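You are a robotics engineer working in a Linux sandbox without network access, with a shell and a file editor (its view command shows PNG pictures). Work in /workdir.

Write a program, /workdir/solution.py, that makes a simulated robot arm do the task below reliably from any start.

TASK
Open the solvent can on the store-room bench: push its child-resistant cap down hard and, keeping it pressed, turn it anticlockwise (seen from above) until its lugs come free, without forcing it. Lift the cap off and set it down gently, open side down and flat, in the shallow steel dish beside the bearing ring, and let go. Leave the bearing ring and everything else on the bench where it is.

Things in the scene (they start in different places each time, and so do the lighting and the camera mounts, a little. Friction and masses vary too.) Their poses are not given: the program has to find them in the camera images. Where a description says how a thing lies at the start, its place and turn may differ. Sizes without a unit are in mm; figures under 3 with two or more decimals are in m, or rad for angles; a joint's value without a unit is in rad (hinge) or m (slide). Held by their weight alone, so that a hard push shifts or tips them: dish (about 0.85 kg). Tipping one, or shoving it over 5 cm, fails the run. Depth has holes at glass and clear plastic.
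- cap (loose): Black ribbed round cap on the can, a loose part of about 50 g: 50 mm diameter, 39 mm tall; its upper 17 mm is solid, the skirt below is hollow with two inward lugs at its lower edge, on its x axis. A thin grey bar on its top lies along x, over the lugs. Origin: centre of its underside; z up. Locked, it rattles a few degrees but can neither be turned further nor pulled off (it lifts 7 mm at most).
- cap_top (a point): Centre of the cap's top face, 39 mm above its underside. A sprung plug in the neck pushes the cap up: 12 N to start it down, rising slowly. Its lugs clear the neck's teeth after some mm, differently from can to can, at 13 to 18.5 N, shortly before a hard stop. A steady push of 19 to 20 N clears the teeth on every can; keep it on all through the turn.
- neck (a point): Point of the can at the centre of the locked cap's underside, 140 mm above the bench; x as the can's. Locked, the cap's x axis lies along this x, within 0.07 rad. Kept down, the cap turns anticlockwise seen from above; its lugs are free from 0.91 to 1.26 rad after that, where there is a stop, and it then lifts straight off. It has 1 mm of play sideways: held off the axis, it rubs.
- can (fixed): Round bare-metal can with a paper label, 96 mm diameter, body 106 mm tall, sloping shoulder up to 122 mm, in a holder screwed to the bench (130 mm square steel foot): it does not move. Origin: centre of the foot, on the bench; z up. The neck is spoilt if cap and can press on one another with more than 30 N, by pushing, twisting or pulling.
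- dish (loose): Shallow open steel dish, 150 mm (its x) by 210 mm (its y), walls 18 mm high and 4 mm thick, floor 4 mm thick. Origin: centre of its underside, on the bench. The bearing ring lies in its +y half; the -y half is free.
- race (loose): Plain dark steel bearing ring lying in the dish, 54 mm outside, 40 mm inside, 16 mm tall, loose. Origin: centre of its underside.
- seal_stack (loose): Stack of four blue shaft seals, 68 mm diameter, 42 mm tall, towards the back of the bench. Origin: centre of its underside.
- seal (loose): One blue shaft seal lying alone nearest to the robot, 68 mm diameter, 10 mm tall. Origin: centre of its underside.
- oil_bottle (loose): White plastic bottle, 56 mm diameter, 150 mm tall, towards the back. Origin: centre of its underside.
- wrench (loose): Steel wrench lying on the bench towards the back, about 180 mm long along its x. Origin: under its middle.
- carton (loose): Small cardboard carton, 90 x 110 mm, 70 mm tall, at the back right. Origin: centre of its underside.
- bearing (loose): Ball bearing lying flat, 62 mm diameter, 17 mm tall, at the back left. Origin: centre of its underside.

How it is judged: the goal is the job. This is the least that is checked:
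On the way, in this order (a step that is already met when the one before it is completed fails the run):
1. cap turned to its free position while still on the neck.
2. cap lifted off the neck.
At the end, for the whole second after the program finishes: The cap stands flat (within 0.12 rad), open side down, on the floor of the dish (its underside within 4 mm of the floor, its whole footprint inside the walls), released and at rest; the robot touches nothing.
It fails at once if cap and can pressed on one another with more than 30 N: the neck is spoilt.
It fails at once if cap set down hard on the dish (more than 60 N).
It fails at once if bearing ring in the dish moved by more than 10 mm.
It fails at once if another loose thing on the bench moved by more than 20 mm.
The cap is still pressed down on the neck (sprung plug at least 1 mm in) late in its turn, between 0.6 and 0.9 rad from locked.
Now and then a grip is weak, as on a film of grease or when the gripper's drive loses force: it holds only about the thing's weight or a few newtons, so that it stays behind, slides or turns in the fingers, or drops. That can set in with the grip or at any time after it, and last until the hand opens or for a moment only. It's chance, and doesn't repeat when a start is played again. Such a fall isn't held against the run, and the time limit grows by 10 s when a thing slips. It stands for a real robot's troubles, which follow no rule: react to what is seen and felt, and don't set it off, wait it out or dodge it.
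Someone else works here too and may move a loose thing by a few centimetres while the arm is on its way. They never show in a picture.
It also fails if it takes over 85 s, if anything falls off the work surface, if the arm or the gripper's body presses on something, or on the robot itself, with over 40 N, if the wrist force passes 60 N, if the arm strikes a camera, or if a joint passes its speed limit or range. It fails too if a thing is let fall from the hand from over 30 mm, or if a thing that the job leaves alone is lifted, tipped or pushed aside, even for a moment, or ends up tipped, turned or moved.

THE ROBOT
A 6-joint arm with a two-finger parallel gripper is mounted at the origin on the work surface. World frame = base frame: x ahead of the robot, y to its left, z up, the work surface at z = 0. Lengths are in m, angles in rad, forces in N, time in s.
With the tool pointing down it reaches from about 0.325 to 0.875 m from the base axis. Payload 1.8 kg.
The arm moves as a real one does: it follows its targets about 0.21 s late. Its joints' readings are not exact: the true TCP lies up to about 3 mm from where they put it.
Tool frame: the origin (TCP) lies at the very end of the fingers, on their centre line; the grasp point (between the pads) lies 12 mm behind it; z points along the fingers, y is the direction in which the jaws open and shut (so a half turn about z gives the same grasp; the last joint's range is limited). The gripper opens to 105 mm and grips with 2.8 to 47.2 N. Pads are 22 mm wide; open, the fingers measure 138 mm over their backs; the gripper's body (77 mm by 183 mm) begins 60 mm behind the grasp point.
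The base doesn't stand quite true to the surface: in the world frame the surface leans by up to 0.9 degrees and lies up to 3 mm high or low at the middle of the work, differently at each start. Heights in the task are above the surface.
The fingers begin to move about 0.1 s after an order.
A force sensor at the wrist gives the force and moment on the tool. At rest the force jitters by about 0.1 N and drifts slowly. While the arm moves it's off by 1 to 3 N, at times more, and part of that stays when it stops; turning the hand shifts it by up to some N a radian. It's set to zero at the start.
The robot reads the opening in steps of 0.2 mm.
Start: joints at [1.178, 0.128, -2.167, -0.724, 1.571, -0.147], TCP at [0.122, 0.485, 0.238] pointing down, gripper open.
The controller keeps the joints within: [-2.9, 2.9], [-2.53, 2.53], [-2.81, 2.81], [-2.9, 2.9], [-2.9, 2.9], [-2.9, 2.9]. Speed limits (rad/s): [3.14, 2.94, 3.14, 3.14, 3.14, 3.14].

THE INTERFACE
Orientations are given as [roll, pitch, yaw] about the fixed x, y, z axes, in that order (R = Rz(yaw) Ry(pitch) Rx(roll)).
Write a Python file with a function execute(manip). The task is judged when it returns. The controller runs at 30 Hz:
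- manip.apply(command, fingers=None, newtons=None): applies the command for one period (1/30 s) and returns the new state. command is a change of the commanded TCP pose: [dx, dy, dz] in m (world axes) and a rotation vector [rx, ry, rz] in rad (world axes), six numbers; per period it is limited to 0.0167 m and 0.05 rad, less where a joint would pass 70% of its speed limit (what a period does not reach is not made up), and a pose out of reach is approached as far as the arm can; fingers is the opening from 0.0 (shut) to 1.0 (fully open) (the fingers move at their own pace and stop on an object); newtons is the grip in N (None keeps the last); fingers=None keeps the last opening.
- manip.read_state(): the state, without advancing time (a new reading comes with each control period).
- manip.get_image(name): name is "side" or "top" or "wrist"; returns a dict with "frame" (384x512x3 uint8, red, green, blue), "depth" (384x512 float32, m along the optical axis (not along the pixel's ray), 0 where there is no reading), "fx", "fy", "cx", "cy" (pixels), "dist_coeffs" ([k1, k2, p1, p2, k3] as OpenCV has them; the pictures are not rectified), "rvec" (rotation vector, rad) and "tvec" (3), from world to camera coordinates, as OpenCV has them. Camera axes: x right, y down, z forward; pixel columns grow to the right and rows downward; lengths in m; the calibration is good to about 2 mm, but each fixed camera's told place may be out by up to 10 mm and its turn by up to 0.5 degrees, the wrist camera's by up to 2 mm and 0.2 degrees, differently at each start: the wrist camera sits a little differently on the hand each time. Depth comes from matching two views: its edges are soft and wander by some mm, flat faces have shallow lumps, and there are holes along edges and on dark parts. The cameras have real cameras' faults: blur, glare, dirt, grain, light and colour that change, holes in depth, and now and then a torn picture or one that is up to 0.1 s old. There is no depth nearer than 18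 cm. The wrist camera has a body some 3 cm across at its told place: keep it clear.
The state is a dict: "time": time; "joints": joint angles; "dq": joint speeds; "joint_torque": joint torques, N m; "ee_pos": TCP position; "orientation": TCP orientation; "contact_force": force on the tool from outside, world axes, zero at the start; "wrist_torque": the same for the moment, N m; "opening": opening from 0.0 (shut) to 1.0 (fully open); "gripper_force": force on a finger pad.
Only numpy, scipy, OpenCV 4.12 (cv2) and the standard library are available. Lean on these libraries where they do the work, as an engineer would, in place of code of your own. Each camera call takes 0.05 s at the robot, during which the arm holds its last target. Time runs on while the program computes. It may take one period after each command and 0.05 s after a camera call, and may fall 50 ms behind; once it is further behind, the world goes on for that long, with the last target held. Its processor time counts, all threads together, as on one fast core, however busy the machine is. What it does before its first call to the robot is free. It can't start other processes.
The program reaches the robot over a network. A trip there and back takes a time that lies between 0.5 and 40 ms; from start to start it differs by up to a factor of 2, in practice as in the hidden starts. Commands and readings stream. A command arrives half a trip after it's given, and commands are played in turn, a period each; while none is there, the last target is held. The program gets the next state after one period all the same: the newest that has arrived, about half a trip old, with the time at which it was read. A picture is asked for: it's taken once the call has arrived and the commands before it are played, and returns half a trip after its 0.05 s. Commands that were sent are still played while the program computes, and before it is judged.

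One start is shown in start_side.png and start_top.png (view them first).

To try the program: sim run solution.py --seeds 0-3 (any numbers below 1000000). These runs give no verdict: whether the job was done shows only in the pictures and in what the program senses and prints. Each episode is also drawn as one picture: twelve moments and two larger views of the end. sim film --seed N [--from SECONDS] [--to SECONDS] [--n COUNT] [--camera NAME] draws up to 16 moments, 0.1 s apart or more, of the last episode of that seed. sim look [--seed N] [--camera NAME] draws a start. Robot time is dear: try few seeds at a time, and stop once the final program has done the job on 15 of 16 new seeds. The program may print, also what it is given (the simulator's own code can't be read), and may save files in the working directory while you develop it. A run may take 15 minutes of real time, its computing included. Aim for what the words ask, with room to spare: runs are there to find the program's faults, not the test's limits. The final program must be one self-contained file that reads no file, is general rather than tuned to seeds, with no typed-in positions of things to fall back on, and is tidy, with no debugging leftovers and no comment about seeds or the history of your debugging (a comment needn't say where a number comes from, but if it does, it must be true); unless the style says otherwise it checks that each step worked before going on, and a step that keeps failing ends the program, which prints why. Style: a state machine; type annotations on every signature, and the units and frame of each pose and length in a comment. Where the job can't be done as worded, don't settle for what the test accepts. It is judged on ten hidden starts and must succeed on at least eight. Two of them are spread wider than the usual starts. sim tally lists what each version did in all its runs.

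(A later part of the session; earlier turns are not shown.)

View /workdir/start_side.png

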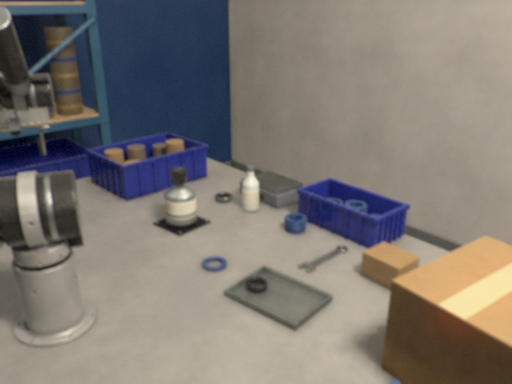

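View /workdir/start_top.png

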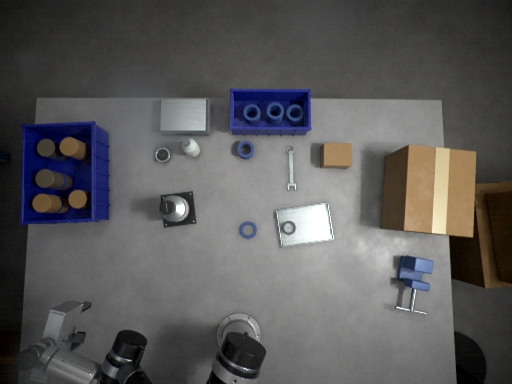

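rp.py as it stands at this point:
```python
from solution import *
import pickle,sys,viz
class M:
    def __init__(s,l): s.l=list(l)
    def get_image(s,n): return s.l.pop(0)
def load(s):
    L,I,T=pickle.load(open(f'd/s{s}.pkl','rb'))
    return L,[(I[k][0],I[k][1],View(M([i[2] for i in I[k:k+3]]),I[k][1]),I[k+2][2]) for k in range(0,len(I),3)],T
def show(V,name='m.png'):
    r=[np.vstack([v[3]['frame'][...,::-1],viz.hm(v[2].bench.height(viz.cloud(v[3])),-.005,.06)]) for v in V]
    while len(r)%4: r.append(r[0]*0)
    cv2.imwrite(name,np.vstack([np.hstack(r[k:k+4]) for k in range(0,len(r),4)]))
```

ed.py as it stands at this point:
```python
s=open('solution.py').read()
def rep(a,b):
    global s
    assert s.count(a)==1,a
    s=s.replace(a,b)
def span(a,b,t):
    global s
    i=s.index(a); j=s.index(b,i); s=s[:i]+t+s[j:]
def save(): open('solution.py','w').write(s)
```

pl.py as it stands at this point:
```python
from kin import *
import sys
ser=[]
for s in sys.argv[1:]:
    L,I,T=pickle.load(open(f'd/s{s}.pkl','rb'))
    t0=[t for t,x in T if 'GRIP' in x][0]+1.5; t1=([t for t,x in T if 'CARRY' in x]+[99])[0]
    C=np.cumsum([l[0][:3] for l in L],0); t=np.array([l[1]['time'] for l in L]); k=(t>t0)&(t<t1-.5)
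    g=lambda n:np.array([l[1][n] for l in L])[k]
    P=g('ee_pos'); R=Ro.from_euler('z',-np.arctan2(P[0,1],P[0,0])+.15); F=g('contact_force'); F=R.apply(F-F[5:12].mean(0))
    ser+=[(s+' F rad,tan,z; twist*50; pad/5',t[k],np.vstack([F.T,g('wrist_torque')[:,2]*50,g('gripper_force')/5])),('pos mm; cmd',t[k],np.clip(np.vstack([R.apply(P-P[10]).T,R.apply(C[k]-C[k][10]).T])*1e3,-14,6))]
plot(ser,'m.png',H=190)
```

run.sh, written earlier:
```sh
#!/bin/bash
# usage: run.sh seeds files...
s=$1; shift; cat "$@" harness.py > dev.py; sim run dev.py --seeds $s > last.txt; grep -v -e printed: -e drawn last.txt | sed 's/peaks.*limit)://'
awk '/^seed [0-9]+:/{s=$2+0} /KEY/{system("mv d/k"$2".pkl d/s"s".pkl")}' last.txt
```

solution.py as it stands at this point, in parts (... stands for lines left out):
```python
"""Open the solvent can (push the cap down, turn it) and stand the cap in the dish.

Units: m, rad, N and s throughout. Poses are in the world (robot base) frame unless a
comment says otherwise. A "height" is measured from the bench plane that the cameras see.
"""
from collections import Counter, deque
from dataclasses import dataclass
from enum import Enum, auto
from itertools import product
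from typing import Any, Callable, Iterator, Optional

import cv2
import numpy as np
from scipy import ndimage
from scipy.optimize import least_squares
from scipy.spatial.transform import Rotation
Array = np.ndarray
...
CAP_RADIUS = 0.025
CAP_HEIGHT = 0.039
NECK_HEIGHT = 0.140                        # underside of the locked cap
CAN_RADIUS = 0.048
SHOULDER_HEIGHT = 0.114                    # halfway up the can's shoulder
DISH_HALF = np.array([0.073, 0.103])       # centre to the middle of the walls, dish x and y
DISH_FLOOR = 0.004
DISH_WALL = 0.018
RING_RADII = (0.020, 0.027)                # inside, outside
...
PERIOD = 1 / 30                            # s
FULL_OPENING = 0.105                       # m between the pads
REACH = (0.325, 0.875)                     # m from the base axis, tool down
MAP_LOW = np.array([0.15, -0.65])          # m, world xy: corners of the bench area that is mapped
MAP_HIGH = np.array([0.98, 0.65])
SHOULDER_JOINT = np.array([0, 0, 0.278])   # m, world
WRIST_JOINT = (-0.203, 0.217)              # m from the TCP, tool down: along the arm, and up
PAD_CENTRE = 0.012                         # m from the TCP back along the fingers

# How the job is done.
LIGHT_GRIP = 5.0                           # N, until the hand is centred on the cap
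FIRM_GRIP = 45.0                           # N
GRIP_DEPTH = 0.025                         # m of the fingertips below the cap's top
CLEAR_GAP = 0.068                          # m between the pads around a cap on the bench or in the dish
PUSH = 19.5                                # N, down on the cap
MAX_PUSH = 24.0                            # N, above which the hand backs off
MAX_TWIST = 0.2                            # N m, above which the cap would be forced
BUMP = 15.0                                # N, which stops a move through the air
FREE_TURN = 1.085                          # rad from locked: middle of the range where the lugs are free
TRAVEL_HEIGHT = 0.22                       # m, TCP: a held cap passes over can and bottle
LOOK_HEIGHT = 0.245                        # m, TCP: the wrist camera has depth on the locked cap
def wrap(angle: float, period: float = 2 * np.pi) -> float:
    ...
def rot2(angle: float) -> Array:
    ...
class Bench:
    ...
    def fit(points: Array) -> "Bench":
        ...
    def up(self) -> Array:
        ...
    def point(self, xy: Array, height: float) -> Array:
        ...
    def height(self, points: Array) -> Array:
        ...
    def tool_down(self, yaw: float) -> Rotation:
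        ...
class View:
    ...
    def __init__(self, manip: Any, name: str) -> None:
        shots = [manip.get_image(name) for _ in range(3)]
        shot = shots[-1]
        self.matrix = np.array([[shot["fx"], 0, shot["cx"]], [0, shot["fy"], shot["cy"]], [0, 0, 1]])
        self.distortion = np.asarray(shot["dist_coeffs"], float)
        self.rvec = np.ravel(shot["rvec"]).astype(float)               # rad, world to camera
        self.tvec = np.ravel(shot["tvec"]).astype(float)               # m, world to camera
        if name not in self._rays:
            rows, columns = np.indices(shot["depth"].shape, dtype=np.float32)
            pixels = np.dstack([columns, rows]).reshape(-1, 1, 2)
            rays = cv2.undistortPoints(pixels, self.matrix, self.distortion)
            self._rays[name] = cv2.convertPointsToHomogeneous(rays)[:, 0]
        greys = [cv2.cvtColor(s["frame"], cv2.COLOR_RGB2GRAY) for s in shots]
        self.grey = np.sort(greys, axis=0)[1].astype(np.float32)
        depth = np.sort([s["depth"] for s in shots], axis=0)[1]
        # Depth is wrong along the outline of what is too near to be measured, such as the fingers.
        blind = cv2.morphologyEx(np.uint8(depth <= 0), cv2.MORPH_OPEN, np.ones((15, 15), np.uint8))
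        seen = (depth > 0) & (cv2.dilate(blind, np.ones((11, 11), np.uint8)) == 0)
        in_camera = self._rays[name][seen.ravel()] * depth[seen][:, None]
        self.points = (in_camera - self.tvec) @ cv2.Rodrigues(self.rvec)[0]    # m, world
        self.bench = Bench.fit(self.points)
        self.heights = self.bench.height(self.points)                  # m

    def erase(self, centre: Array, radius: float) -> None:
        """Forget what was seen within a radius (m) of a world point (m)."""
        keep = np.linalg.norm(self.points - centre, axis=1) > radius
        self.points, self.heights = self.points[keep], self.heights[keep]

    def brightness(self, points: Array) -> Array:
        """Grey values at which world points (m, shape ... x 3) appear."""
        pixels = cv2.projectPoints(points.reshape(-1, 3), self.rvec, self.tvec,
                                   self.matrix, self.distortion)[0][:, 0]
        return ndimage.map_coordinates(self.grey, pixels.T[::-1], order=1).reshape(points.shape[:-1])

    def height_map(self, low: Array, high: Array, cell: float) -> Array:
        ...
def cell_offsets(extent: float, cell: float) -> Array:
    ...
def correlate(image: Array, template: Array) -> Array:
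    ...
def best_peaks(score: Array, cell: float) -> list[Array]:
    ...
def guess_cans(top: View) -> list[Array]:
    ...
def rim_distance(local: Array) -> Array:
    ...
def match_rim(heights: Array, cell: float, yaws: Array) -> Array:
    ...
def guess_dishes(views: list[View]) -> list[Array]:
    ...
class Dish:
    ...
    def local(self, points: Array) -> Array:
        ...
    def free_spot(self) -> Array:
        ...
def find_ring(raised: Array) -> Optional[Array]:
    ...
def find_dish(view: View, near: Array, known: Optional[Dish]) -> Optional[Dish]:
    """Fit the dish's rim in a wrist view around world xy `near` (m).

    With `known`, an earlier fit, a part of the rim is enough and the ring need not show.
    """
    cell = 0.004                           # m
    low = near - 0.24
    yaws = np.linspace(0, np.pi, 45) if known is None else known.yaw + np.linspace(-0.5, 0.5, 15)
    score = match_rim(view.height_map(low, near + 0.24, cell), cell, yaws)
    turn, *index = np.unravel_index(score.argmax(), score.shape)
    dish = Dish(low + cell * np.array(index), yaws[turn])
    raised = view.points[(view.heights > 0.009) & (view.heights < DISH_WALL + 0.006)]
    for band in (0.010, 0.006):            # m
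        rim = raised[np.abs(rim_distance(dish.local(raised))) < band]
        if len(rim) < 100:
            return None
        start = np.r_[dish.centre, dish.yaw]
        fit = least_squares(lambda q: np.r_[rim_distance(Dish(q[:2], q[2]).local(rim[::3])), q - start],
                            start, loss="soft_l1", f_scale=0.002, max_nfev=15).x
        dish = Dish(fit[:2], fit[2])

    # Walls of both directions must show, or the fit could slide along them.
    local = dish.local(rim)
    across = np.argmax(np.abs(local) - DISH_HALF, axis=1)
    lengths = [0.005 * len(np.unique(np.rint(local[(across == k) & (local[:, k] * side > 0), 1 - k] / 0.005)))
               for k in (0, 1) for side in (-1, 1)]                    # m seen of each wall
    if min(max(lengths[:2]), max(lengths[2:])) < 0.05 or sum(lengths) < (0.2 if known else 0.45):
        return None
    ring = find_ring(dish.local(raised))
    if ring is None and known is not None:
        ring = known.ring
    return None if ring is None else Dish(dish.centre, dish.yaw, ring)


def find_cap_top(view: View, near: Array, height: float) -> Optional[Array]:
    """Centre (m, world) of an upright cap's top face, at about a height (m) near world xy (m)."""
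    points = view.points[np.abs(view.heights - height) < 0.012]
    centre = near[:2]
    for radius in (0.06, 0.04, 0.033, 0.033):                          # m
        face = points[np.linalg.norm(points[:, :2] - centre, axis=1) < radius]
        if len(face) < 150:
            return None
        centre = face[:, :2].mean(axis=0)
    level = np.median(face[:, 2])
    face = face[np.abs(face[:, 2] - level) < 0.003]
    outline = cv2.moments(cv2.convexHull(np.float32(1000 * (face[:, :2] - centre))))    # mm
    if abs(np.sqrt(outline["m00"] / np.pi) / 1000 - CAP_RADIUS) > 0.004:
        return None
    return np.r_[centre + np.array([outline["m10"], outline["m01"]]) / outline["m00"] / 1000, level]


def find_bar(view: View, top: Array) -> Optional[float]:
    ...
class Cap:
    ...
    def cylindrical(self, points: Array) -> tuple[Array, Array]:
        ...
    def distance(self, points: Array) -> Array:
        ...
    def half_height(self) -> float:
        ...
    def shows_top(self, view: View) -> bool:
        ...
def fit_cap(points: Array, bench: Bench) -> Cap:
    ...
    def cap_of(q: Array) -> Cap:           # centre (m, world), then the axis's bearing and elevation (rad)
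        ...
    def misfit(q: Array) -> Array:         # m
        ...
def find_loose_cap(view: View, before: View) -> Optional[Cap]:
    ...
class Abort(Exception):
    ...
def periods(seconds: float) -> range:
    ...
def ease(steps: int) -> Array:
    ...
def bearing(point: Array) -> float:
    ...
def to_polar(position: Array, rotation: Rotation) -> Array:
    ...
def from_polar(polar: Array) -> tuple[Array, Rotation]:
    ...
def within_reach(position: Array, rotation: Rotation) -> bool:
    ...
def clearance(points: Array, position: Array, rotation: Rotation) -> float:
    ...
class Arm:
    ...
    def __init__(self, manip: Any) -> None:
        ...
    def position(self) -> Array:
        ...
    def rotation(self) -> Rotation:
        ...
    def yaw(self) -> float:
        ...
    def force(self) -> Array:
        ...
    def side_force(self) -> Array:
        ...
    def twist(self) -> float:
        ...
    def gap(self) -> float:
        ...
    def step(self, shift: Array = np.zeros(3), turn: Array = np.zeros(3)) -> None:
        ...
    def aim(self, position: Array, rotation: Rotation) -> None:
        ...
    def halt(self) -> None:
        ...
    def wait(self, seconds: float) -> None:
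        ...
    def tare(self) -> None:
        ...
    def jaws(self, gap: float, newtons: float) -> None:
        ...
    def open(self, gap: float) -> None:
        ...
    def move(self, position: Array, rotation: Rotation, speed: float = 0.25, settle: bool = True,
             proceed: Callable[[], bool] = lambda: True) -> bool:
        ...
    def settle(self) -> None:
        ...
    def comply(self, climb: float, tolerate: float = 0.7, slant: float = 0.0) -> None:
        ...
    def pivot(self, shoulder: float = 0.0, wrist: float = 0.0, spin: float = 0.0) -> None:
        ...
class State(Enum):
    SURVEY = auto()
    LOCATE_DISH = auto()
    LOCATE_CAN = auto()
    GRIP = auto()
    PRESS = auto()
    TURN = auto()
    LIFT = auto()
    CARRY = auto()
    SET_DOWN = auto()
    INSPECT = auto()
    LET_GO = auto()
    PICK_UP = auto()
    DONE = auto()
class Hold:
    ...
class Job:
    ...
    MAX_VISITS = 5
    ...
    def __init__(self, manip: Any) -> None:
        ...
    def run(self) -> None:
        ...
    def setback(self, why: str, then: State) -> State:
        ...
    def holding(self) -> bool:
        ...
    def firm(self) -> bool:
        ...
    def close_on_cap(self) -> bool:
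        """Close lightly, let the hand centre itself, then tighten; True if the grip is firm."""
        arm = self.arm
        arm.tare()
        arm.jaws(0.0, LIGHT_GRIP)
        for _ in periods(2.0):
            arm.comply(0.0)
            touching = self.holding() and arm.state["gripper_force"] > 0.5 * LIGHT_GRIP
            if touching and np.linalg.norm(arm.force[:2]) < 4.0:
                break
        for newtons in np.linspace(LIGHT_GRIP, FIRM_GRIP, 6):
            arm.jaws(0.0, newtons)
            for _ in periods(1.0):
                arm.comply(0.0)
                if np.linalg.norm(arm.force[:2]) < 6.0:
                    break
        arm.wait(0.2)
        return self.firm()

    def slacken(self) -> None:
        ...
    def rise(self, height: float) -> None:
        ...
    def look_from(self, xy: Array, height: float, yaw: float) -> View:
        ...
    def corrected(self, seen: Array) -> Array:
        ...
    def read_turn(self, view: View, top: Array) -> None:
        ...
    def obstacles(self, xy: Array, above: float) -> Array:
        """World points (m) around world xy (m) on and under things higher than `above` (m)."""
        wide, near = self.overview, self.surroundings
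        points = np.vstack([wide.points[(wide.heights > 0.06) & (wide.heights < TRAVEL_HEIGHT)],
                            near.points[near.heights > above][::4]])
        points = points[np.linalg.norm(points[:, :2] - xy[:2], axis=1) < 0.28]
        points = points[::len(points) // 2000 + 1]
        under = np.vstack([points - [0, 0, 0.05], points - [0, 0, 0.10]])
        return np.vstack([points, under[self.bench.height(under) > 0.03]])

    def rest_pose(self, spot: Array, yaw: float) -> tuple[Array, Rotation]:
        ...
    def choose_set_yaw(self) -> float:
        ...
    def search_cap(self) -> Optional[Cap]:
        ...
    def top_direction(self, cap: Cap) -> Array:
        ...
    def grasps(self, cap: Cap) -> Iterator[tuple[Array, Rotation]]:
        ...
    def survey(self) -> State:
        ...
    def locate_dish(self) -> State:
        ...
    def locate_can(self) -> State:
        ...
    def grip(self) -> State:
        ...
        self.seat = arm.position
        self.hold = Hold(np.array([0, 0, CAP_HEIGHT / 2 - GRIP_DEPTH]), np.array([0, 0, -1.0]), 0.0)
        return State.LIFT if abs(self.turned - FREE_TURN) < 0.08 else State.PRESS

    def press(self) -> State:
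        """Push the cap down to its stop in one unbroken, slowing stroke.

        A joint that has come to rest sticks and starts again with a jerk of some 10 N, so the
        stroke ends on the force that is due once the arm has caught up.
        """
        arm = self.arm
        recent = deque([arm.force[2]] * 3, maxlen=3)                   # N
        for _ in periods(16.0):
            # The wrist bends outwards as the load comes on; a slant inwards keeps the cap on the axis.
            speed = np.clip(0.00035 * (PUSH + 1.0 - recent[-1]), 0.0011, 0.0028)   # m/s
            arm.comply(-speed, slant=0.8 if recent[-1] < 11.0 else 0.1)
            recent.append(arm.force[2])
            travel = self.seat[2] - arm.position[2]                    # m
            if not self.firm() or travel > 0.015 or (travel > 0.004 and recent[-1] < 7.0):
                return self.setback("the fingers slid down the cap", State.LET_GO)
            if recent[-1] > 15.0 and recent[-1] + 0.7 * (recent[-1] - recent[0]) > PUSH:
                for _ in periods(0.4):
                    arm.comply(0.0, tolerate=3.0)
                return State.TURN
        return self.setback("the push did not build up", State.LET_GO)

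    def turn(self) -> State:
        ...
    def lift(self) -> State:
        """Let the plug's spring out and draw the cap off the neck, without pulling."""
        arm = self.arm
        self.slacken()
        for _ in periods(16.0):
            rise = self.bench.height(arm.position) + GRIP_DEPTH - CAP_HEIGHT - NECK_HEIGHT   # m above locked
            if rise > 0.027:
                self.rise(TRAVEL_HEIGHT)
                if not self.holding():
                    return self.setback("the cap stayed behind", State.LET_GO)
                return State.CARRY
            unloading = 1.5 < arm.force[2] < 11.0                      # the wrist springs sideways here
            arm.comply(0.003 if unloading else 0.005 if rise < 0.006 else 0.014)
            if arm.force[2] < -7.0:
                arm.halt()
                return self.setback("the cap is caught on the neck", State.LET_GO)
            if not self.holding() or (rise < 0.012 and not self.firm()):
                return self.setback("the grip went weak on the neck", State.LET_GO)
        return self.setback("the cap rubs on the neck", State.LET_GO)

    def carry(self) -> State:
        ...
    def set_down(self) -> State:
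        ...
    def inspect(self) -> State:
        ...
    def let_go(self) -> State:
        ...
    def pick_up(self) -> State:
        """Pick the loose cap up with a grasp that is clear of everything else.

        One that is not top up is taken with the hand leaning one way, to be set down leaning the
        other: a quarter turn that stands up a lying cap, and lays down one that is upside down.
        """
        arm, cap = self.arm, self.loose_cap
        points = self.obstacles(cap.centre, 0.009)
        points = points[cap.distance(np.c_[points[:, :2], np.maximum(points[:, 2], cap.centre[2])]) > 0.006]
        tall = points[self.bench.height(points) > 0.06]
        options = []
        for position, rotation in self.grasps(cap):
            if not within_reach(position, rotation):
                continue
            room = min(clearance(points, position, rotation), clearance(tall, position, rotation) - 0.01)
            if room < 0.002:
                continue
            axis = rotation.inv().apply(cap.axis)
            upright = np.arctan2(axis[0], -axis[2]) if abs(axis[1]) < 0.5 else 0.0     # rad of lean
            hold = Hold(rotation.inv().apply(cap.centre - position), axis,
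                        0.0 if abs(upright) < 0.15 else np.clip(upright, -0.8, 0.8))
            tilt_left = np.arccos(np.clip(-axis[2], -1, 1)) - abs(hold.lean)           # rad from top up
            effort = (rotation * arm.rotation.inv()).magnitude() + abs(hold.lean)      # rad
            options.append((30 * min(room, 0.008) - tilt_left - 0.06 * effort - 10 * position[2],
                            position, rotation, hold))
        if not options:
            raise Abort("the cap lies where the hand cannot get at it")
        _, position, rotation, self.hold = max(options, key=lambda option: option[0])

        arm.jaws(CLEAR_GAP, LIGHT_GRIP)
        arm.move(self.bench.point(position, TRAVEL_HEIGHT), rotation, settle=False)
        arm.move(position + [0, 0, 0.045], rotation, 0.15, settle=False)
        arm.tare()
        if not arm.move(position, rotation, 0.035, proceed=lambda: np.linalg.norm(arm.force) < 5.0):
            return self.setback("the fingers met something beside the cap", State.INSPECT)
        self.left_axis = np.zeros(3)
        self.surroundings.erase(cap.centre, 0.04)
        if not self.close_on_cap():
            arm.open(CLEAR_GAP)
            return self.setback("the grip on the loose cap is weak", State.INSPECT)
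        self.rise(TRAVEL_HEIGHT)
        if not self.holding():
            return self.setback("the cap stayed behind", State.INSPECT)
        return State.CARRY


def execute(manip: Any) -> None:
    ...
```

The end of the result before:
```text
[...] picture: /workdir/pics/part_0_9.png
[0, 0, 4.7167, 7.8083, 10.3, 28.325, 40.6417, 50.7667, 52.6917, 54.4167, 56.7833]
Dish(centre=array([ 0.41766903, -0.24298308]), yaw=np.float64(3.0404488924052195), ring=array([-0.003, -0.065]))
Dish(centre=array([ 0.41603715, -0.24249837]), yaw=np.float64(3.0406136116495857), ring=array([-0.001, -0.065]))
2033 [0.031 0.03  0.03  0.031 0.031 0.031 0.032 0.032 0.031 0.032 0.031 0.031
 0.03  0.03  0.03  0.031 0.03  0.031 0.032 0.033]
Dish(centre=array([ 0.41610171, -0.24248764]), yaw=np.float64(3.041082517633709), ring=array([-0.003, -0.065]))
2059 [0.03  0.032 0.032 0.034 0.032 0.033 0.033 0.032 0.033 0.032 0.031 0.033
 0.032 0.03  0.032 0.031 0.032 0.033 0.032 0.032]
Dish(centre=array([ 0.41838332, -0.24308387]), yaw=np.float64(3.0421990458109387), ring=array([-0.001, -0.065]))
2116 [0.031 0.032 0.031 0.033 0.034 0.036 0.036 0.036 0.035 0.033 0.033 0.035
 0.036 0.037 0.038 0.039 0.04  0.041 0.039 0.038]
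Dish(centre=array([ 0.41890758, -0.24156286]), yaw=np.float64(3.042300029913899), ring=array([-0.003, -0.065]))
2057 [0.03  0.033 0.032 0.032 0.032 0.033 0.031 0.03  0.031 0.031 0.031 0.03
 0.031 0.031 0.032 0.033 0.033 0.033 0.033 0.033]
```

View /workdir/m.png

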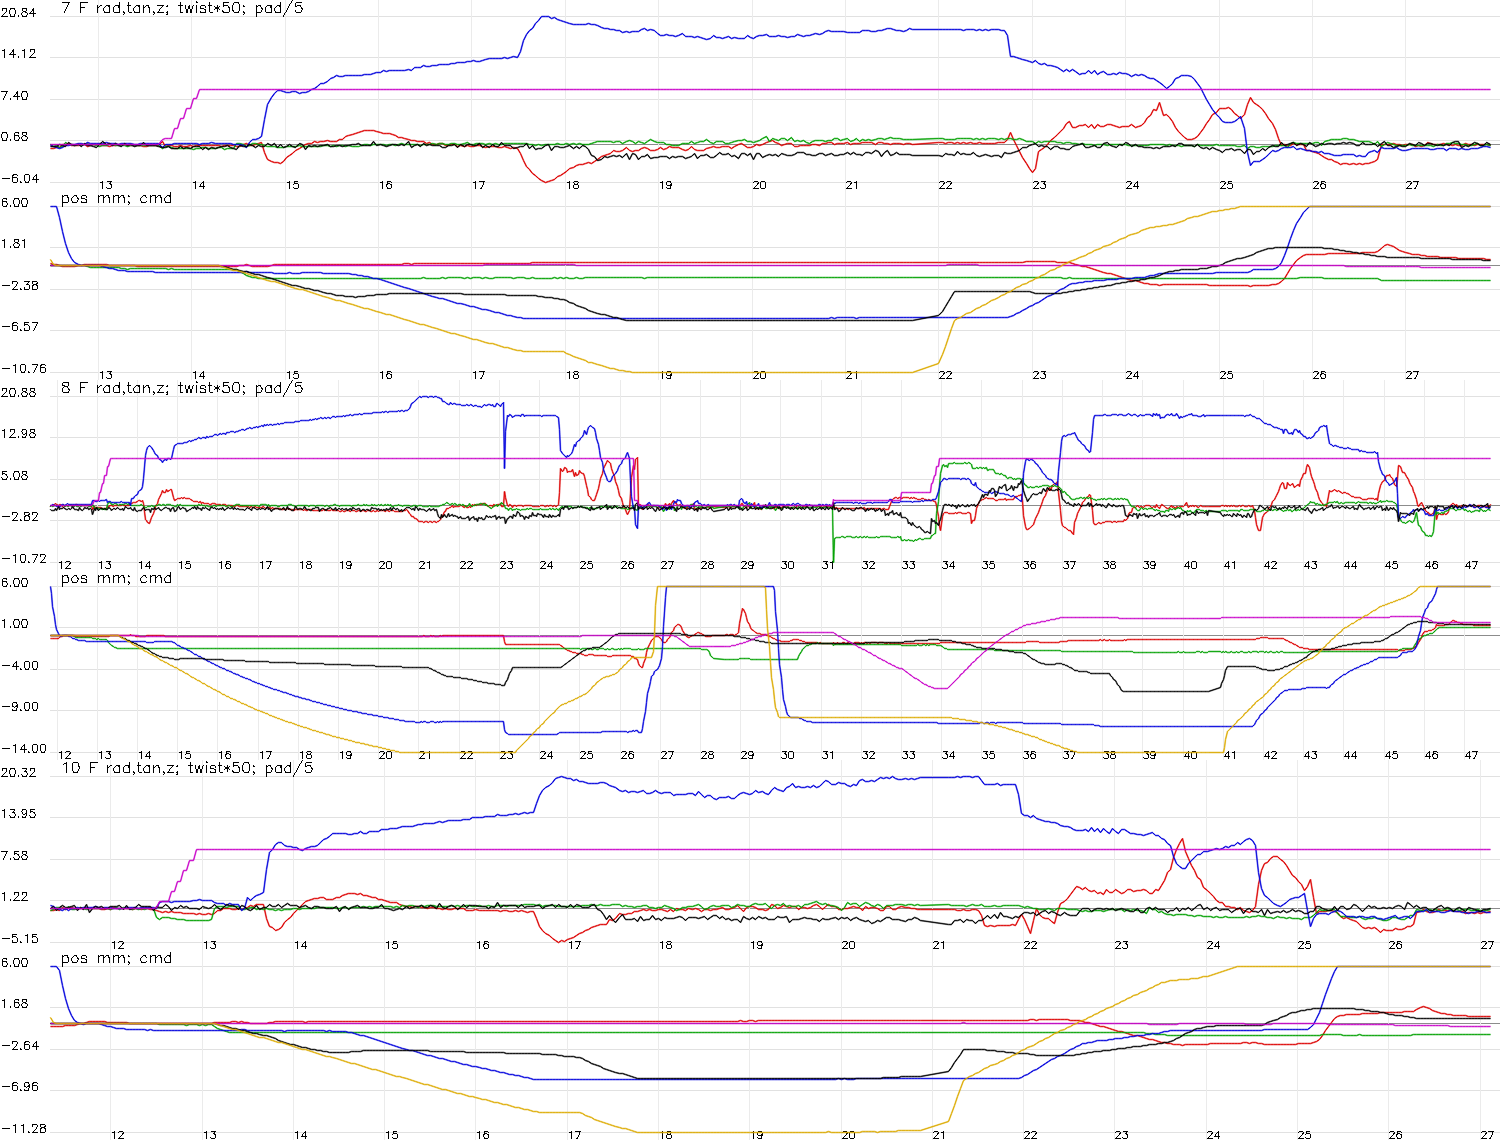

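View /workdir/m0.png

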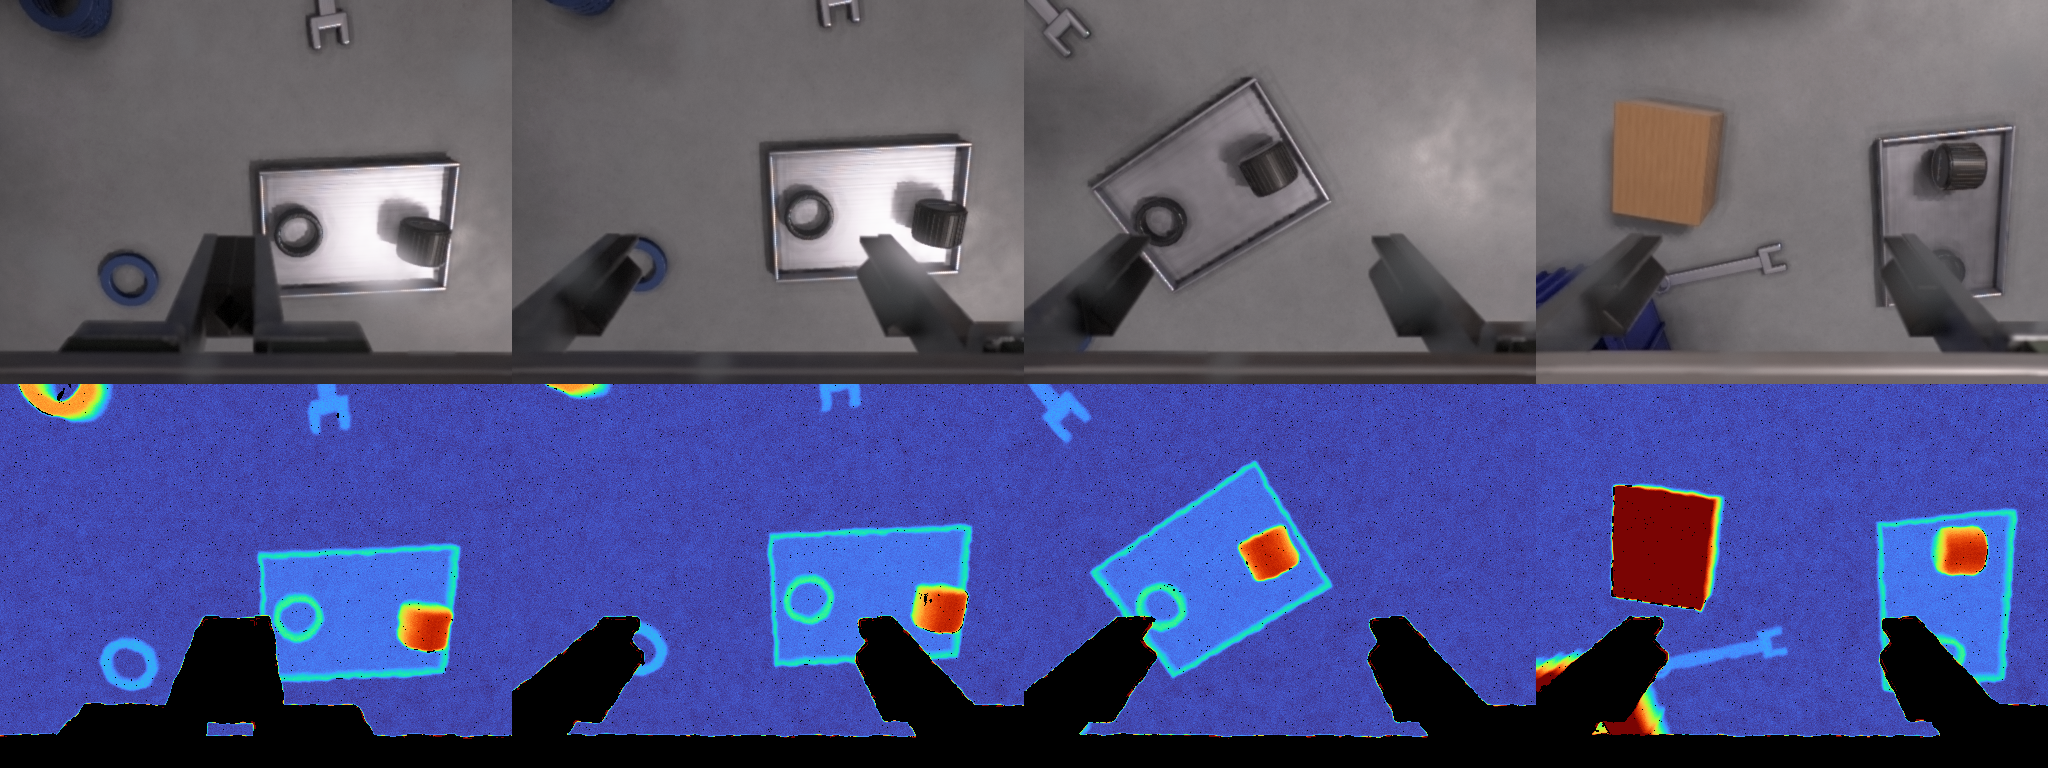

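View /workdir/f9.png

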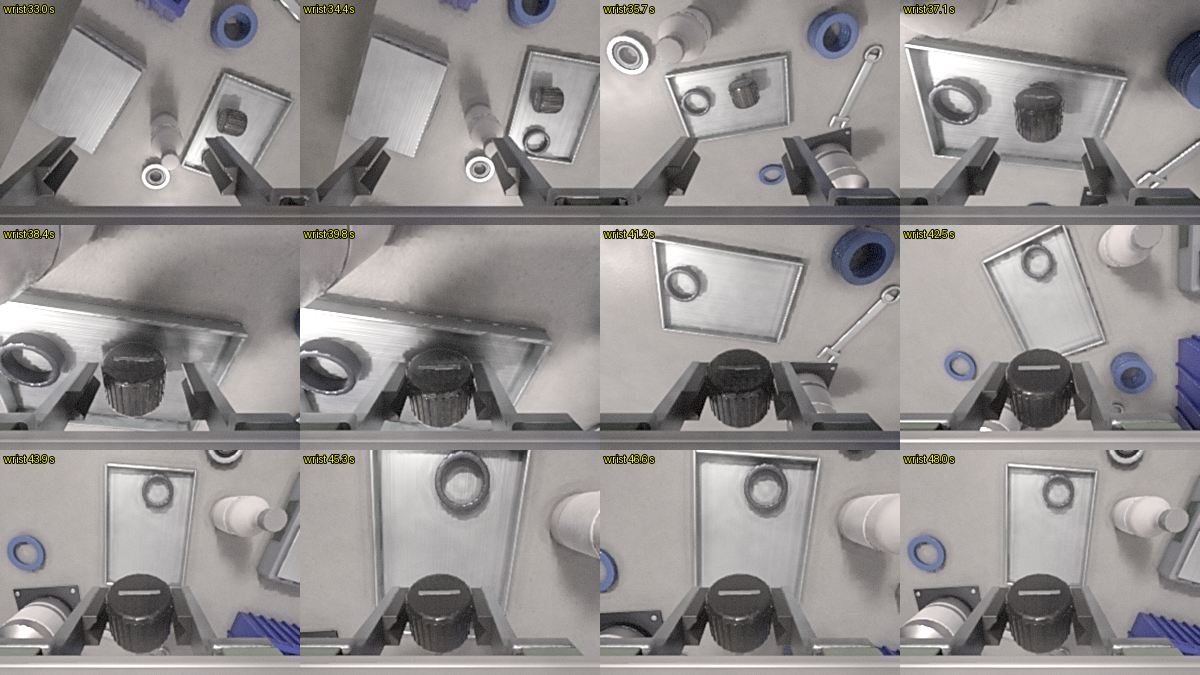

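```bash
cd /workdir; python3 -c "
from rp import *
L,V,T=load(8)
d=find_dish(V[2][2],guess_dishes([V[0][2],V[1][2]])[0],None);print(d.free_spot())
w=V[0][2]; k=(np.linalg.norm(w.points[:,:2]-d.free_spot(),axis=1)<.16)&(w.heights>.06);print(k.sum(),w.points[k][:20].round(3))
w=V[-2][2];c=find_loose_cap(w,V[0][2]);print(c);w.erase(c.centre,.04); k=(np.linalg.norm(w.points[:,:2]-d.free_spot(),axis=1)<.16)&(w.heights>.03);print(k.sum(),w.points[k][:20].round(3))
for s in (3,4,5,6,7,10):
  L,V,T=load(s);d=find_dish(V[2][2],guess_dishes([V[0][2],V[1][2]])[0],None)
  print(s,[int(((rim_distance(d.local(v[2].points))<.01)&(v[2].heights>(.03 if v[1]=='wrist' else .06))).sum()) for v in V])
"
```

```text
[ 0.41463989 -0.27282976]
0 []
Cap(centre=array([ 0.40412713, -0.31121518,  0.0282063 ]), axis=array([ 0.97873038, -0.2050984 ,  0.00463632]))
32 [[ 0.427 -0.174  0.041]
 [ 0.441 -0.259  0.192]
 [ 0.434 -0.221  0.125]
 [ 0.429 -0.191  0.072]
 [ 0.44  -0.261  0.197]
 [ 0.436 -0.235  0.15 ]
 [ 0.43  -0.201  0.09 ]
 [ 0.424 -0.17   0.034]
 [ 0.441 -0.265  0.204]
 [ 0.436 -0.241  0.162]
 [ 0.43  -0.203  0.095]
 [ 0.423 -0.17   0.036]
 [ 0.441 -0.266  0.206]
 [ 0.429 -0.203  0.097]
 [ 0.422 -0.169  0.037]
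 [ 0.437 -0.248  0.175]
 [ 0.422 -0.17   0.039]
 [ 0.437 -0.251  0.181]
 [ 0.432 -0.225  0.136]
 [ 0.421 -0.169  0.039]]
3 [0, 0, 16, 0, 0, 0, 0, 0, 2022]
4 [0, 0, 5, 0, 0, 0, 0, 0, 2128]
5 [0, 0, 1, 0, 0, 0, 0, 0, 2115]
6 [0, 0, 4, 0, 0, 0, 0, 0, 0, 0, 0, 0, 0, 0, 2088]
7 [0, 0, 0, 0, 0, 0, 0, 0, 0, 0, 0, 1878, 0, 0, 1964]
10 [0, 0, 0, 0, 0, 0, 0, 2, 6, 0, 0, 1994, 0, 0, 2002]
```

```bash
cd /workdir; python3 - <<'E'
from ed import *
rep('''        self.heights = self.bench.height(self.points)                  # m
''','''        self.heights = self.bench.height(self.points)                  # m
        # Points on a step in depth hang in the air, and the very nearest are the fingertips.
        window = np.ones((5, 5), np.uint8)
        step = cv2.dilate(depth, window) - cv2.erode(np.where(depth > 0, depth, np.float32(9)), window)   # m
        self.solid = ((step < 0.06 * depth) & (depth > 0.2))[seen]
''')
span("    def erase","    def brightness",'''    def disregard(self, centre: Array, radius: float) -> None:
        """No longer count as solid what lies within a radius (m) of a world point (m)."""
        self.solid &= np.linalg.norm(self.points - centre, axis=1) > radius

''')
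rep("surroundings.erase(","surroundings.disregard(")
rep("wide.points[(wide.heights > 0.06)","wide.points[wide.solid & (wide.heights > 0.06)")
rep("near.points[near.heights > above]","near.points[near.solid & (near.heights > above)]")
span("    # Walls of both directions","def find_cap_top",'''    local = dish.local(rim)
    across = np.argmax(np.abs(local) - DISH_HALF, axis=1)
    lengths = np.array([[0.005 * len(np.unique(np.rint(local[(across == k) & (side * local[:, k] > 0), 1 - k] / 0.005)))
                         for side in (-1, 1)] for k in (0, 1)])        # m seen of each pair of walls
    if lengths.sum() < (0.45 if known is None else 0.15):
        return None
    ring = find_ring(dish.local(raised))
    if known is None:
        return None if ring is None else Dish(dish.centre, dish.yaw, ring)

    # Where neither wall of a pair shows, the fit can slide: go by the ring, or else by the earlier fit.
    slide = dish.local(known.centre) if ring is None else ring - known.ring    # m, dish frame
    slide = np.where(lengths.max(axis=1) < 0.05, slide, 0.0)
    return Dish(dish.centre + rot2(dish.yaw) @ slide, dish.yaw, known.ring if ring is None else ring - slide)


''')
span("        recent = deque","                for _ in periods(0.4):",'''        for _ in periods(16.0):
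            # The wrist bends outwards as the load comes on; a slant inwards keeps the cap on the axis.
            speed = np.clip(0.0003 * (PUSH + 1.0 - arm.force[2]), 0.0011, 0.0028)      # m/s
            arm.comply(-speed, slant=0.8 if arm.force[2] < 11.0 else 0.1)
            travel = self.seat[2] - arm.position[2]                    # m
            if not self.firm() or travel > 0.016 or (travel > 0.004 and arm.force[2] < 7.0):
                return self.setback("the fingers slid down the cap", State.LET_GO)
            if arm.force[2] > PUSH - 0.2:
''')
rep('''A joint that has come to rest sticks and starts again with a jerk of some 10 N, so the
        stroke ends on the force that is due once the arm has caught up.''','''A shoulder that has come to rest sticks, and would start again with a jerk of some 10 N.''')
rep("import Counter, deque","import Counter")
rep("touching and np.linalg.norm(arm.force[:2]) < 4.0","touching and np.linalg.norm(arm.force[:2]) < 0.75 * LIGHT_GRIP")
rep("LIGHT_GRIP = 5.0 ","LIGHT_GRIP = 8.0 ")
rep("np.linalg.norm(arm.force[:2]) < 6.0","np.linalg.norm(arm.force[:2]) < LIGHT_GRIP")
save()
E
python3 -c "
from rp import *
rng=np.random.default_rng(0)
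for s in (1,2,3,4,5,6,7,8,10):
  L,V,T=load(s);d=find_dish(V[2][2],guess_dishes([V[0][2],V[1][2]])[0],None)
  w=V[0][2];b=(w.heights>.06)&(w.points[:,0]>.6)&(w.points[:,0]<.75)&(abs(w.points[:,1]-.2)<.12)
  print(s,b.sum(),(b&w.solid).sum(),[int((v[2].solid&(rim_distance(d.local(v[2].points))<.01)&(v[2].heights>(.03 if v[1]=='wrist' else .06))).sum()) for v in V])
  out=[]
  tc=[t for t,x in T if 'CARRY' in x][0]
  for v in V:
    if v[0]<tc: continue
    a=rng.uniform(0,7);k=Dish(d.centre+rot2(a)@[.04,0],d.yaw+rng.uniform(-.25,.25),d.ring);e=find_dish(v[2],k.centre,k)
    out.append(e and round(1e3*float(np.linalg.norm(e.centre-d.centre)),1))
  print('   shifted-dish error mm',out)
"
cat > f_weak.py <<'E'

_S={}
def FAULT(L,T,c,f,n):
    t=[t for t,x in T if 'LIFT' in x]
    if t and 'a' not in _S and L[-1][1]['time']-t[0]>.3: _S['a']=1; n=2.8
    return c,f,n
E
./run.sh 11-12 solution.py f_weak.py;./run.sh 8-9 solution.py f_drop.py; python3 pl.py 11 12 8 9
```

View /workdir/m.png

```text
1 178 103 [0, 0, 0, 0, 0, 0, 0, 1941]
   shifted-dish error mm [1.0, 0.8]
2 157 111 [0, 0, 0, 0, 0, 0, 0, 0, 1939]
   shifted-dish error mm [1.8, 1.9]
3 188 129 [0, 0, 0, 0, 0, 0, 0, 0, 1738]
   shifted-dish error mm [0.3, 0.8, 0.0]
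4 180 103 [0, 0, 0, 0, 0, 0, 0, 0, 1789]
   shifted-dish error mm [0.2, 0.5, 0.1]
5 171 104 [0, 0, 0, 0, 0, 0, 0, 0, 1798]
   shifted-dish error mm [0.4, 0.1, 0.3]
6 290 200 [0, 0, 0, 0, 0, 0, 0, 0, 0, 0, 0, 0, 0, 0, 1757]
   shifted-dish error mm [0.7, 1.1, 0.4, 1.2, 0.4, 1.1, 0.8, 1.3, 1.0]
7 193 114 [0, 0, 0, 0, 0, 0, 0, 0, 0, 0, 0, 1541, 0, 0, 1679]
   shifted-dish error mm [1.4, 2.5, None, 1.0, 1.5, 1.2, 0.9, 0.6, 0.3]
8 173 96 [0, 0, 0, 0, 0, 0, 0, 1799, 1826, 1703, 1842]
   shifted-dish error mm [1.7, 1.6, 0.7, 1.9]
10 181 105 [0, 0, 0, 0, 0, 0, 0, 0, 0, 0, 0, 1667, 0, 0, 1699]
   shifted-dish error mm [0.4, 0.2, 2.5, 2.4, 3.2, 2.5, 2.3, 3.0, 2.6]
seed 11: ran (61.5 s, 0.38 s of it while the program computed)
   {'wrist_N': 25.67, 'joint_speed': 0.42}
    KEY 421950 0.0 s SURVEY | 1.2 s LOCATE_DISH | 4.8 s LOCATE_CAN | 10.4 s GRIP | 13.7 s PRESS | 20.1 s TURN | 23.9 s LIFT | the grip went weak on the neck | 24.4 s LET_GO | 27.4 s GRIP | 30.6 s PRESS | 37.3 s TURN | 38.5 s LIFT | 46.3 s CARRY | 52.3 s SET_DOWN | 57.5 s INSPECT | Done: the cap stands in the dish.
seed 12: ran (51.58 s, 0.39 s of it while the program computed)
   {'wrist_N': 20.62, 'joint_speed': 0.43}
    KEY 620547 0.0 s SURVEY | 1.2 s LOCATE_DISH | 4.3 s LOCATE_CAN | 9.2 s GRIP | 12.5 s PRESS | 19.1 s TURN | 22.8 s LIFT | the grip went weak on the neck | 23.3 s LET_GO | 25.5 s GRIP | 30.4 s LIFT | 37.4 s CARRY | 42.3 s SET_DOWN | 47.5 s INSPECT | Done: the cap stands in the dish.
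2 run
seed 8: ran (63.63 s, 0.5 s of it while the program computed)
   {'wrist_N': 22.28, 'joint_speed': 0.43}
    KEY 440090 0.0 s SURVEY | 1.2 s LOCATE_DISH | 4.8 s LOCATE_CAN | 10.4 s GRIP | 13.7 s PRESS | 22.2 s TURN | 25.9 s LIFT | 33.7 s CARRY | the cap fell from the hand | 36.6 s INSPECT | the cap does not stand in the dish | 41.8 s PICK_UP | 49.0 s CARRY | 53.1 s SET_DOWN | 58.9 s INSPECT | Done: the cap stands in the dish.
seed 9: ran (74.05 s, 0.64 s of it while the program computed)
   {'wrist_N': 22.02, 'joint_speed': 0.45}
    KEY 496124 0.0 s SURVEY | 1.2 s LOCATE_DISH | 3.8 s LOCATE_CAN | 8.2 s GRIP | 11.7 s PRESS | 15.9 s TURN | 19.7 s LIFT | 26.7 s CARRY | the cap fell from the hand | 28.9 s INSPECT | the cap does not stand in the dish | 31.9 s PICK_UP | 39.5 s CARRY | 44.0 s SET_DOWN | 50.0 s INSPECT | the cap does not stand in the dish | 53.0 s PICK_UP | 59.4 s CARRY | 63.6 s SET_DOWN | 69.3 s INSPECT | Done: the cap stands in the dish.
2 run
```

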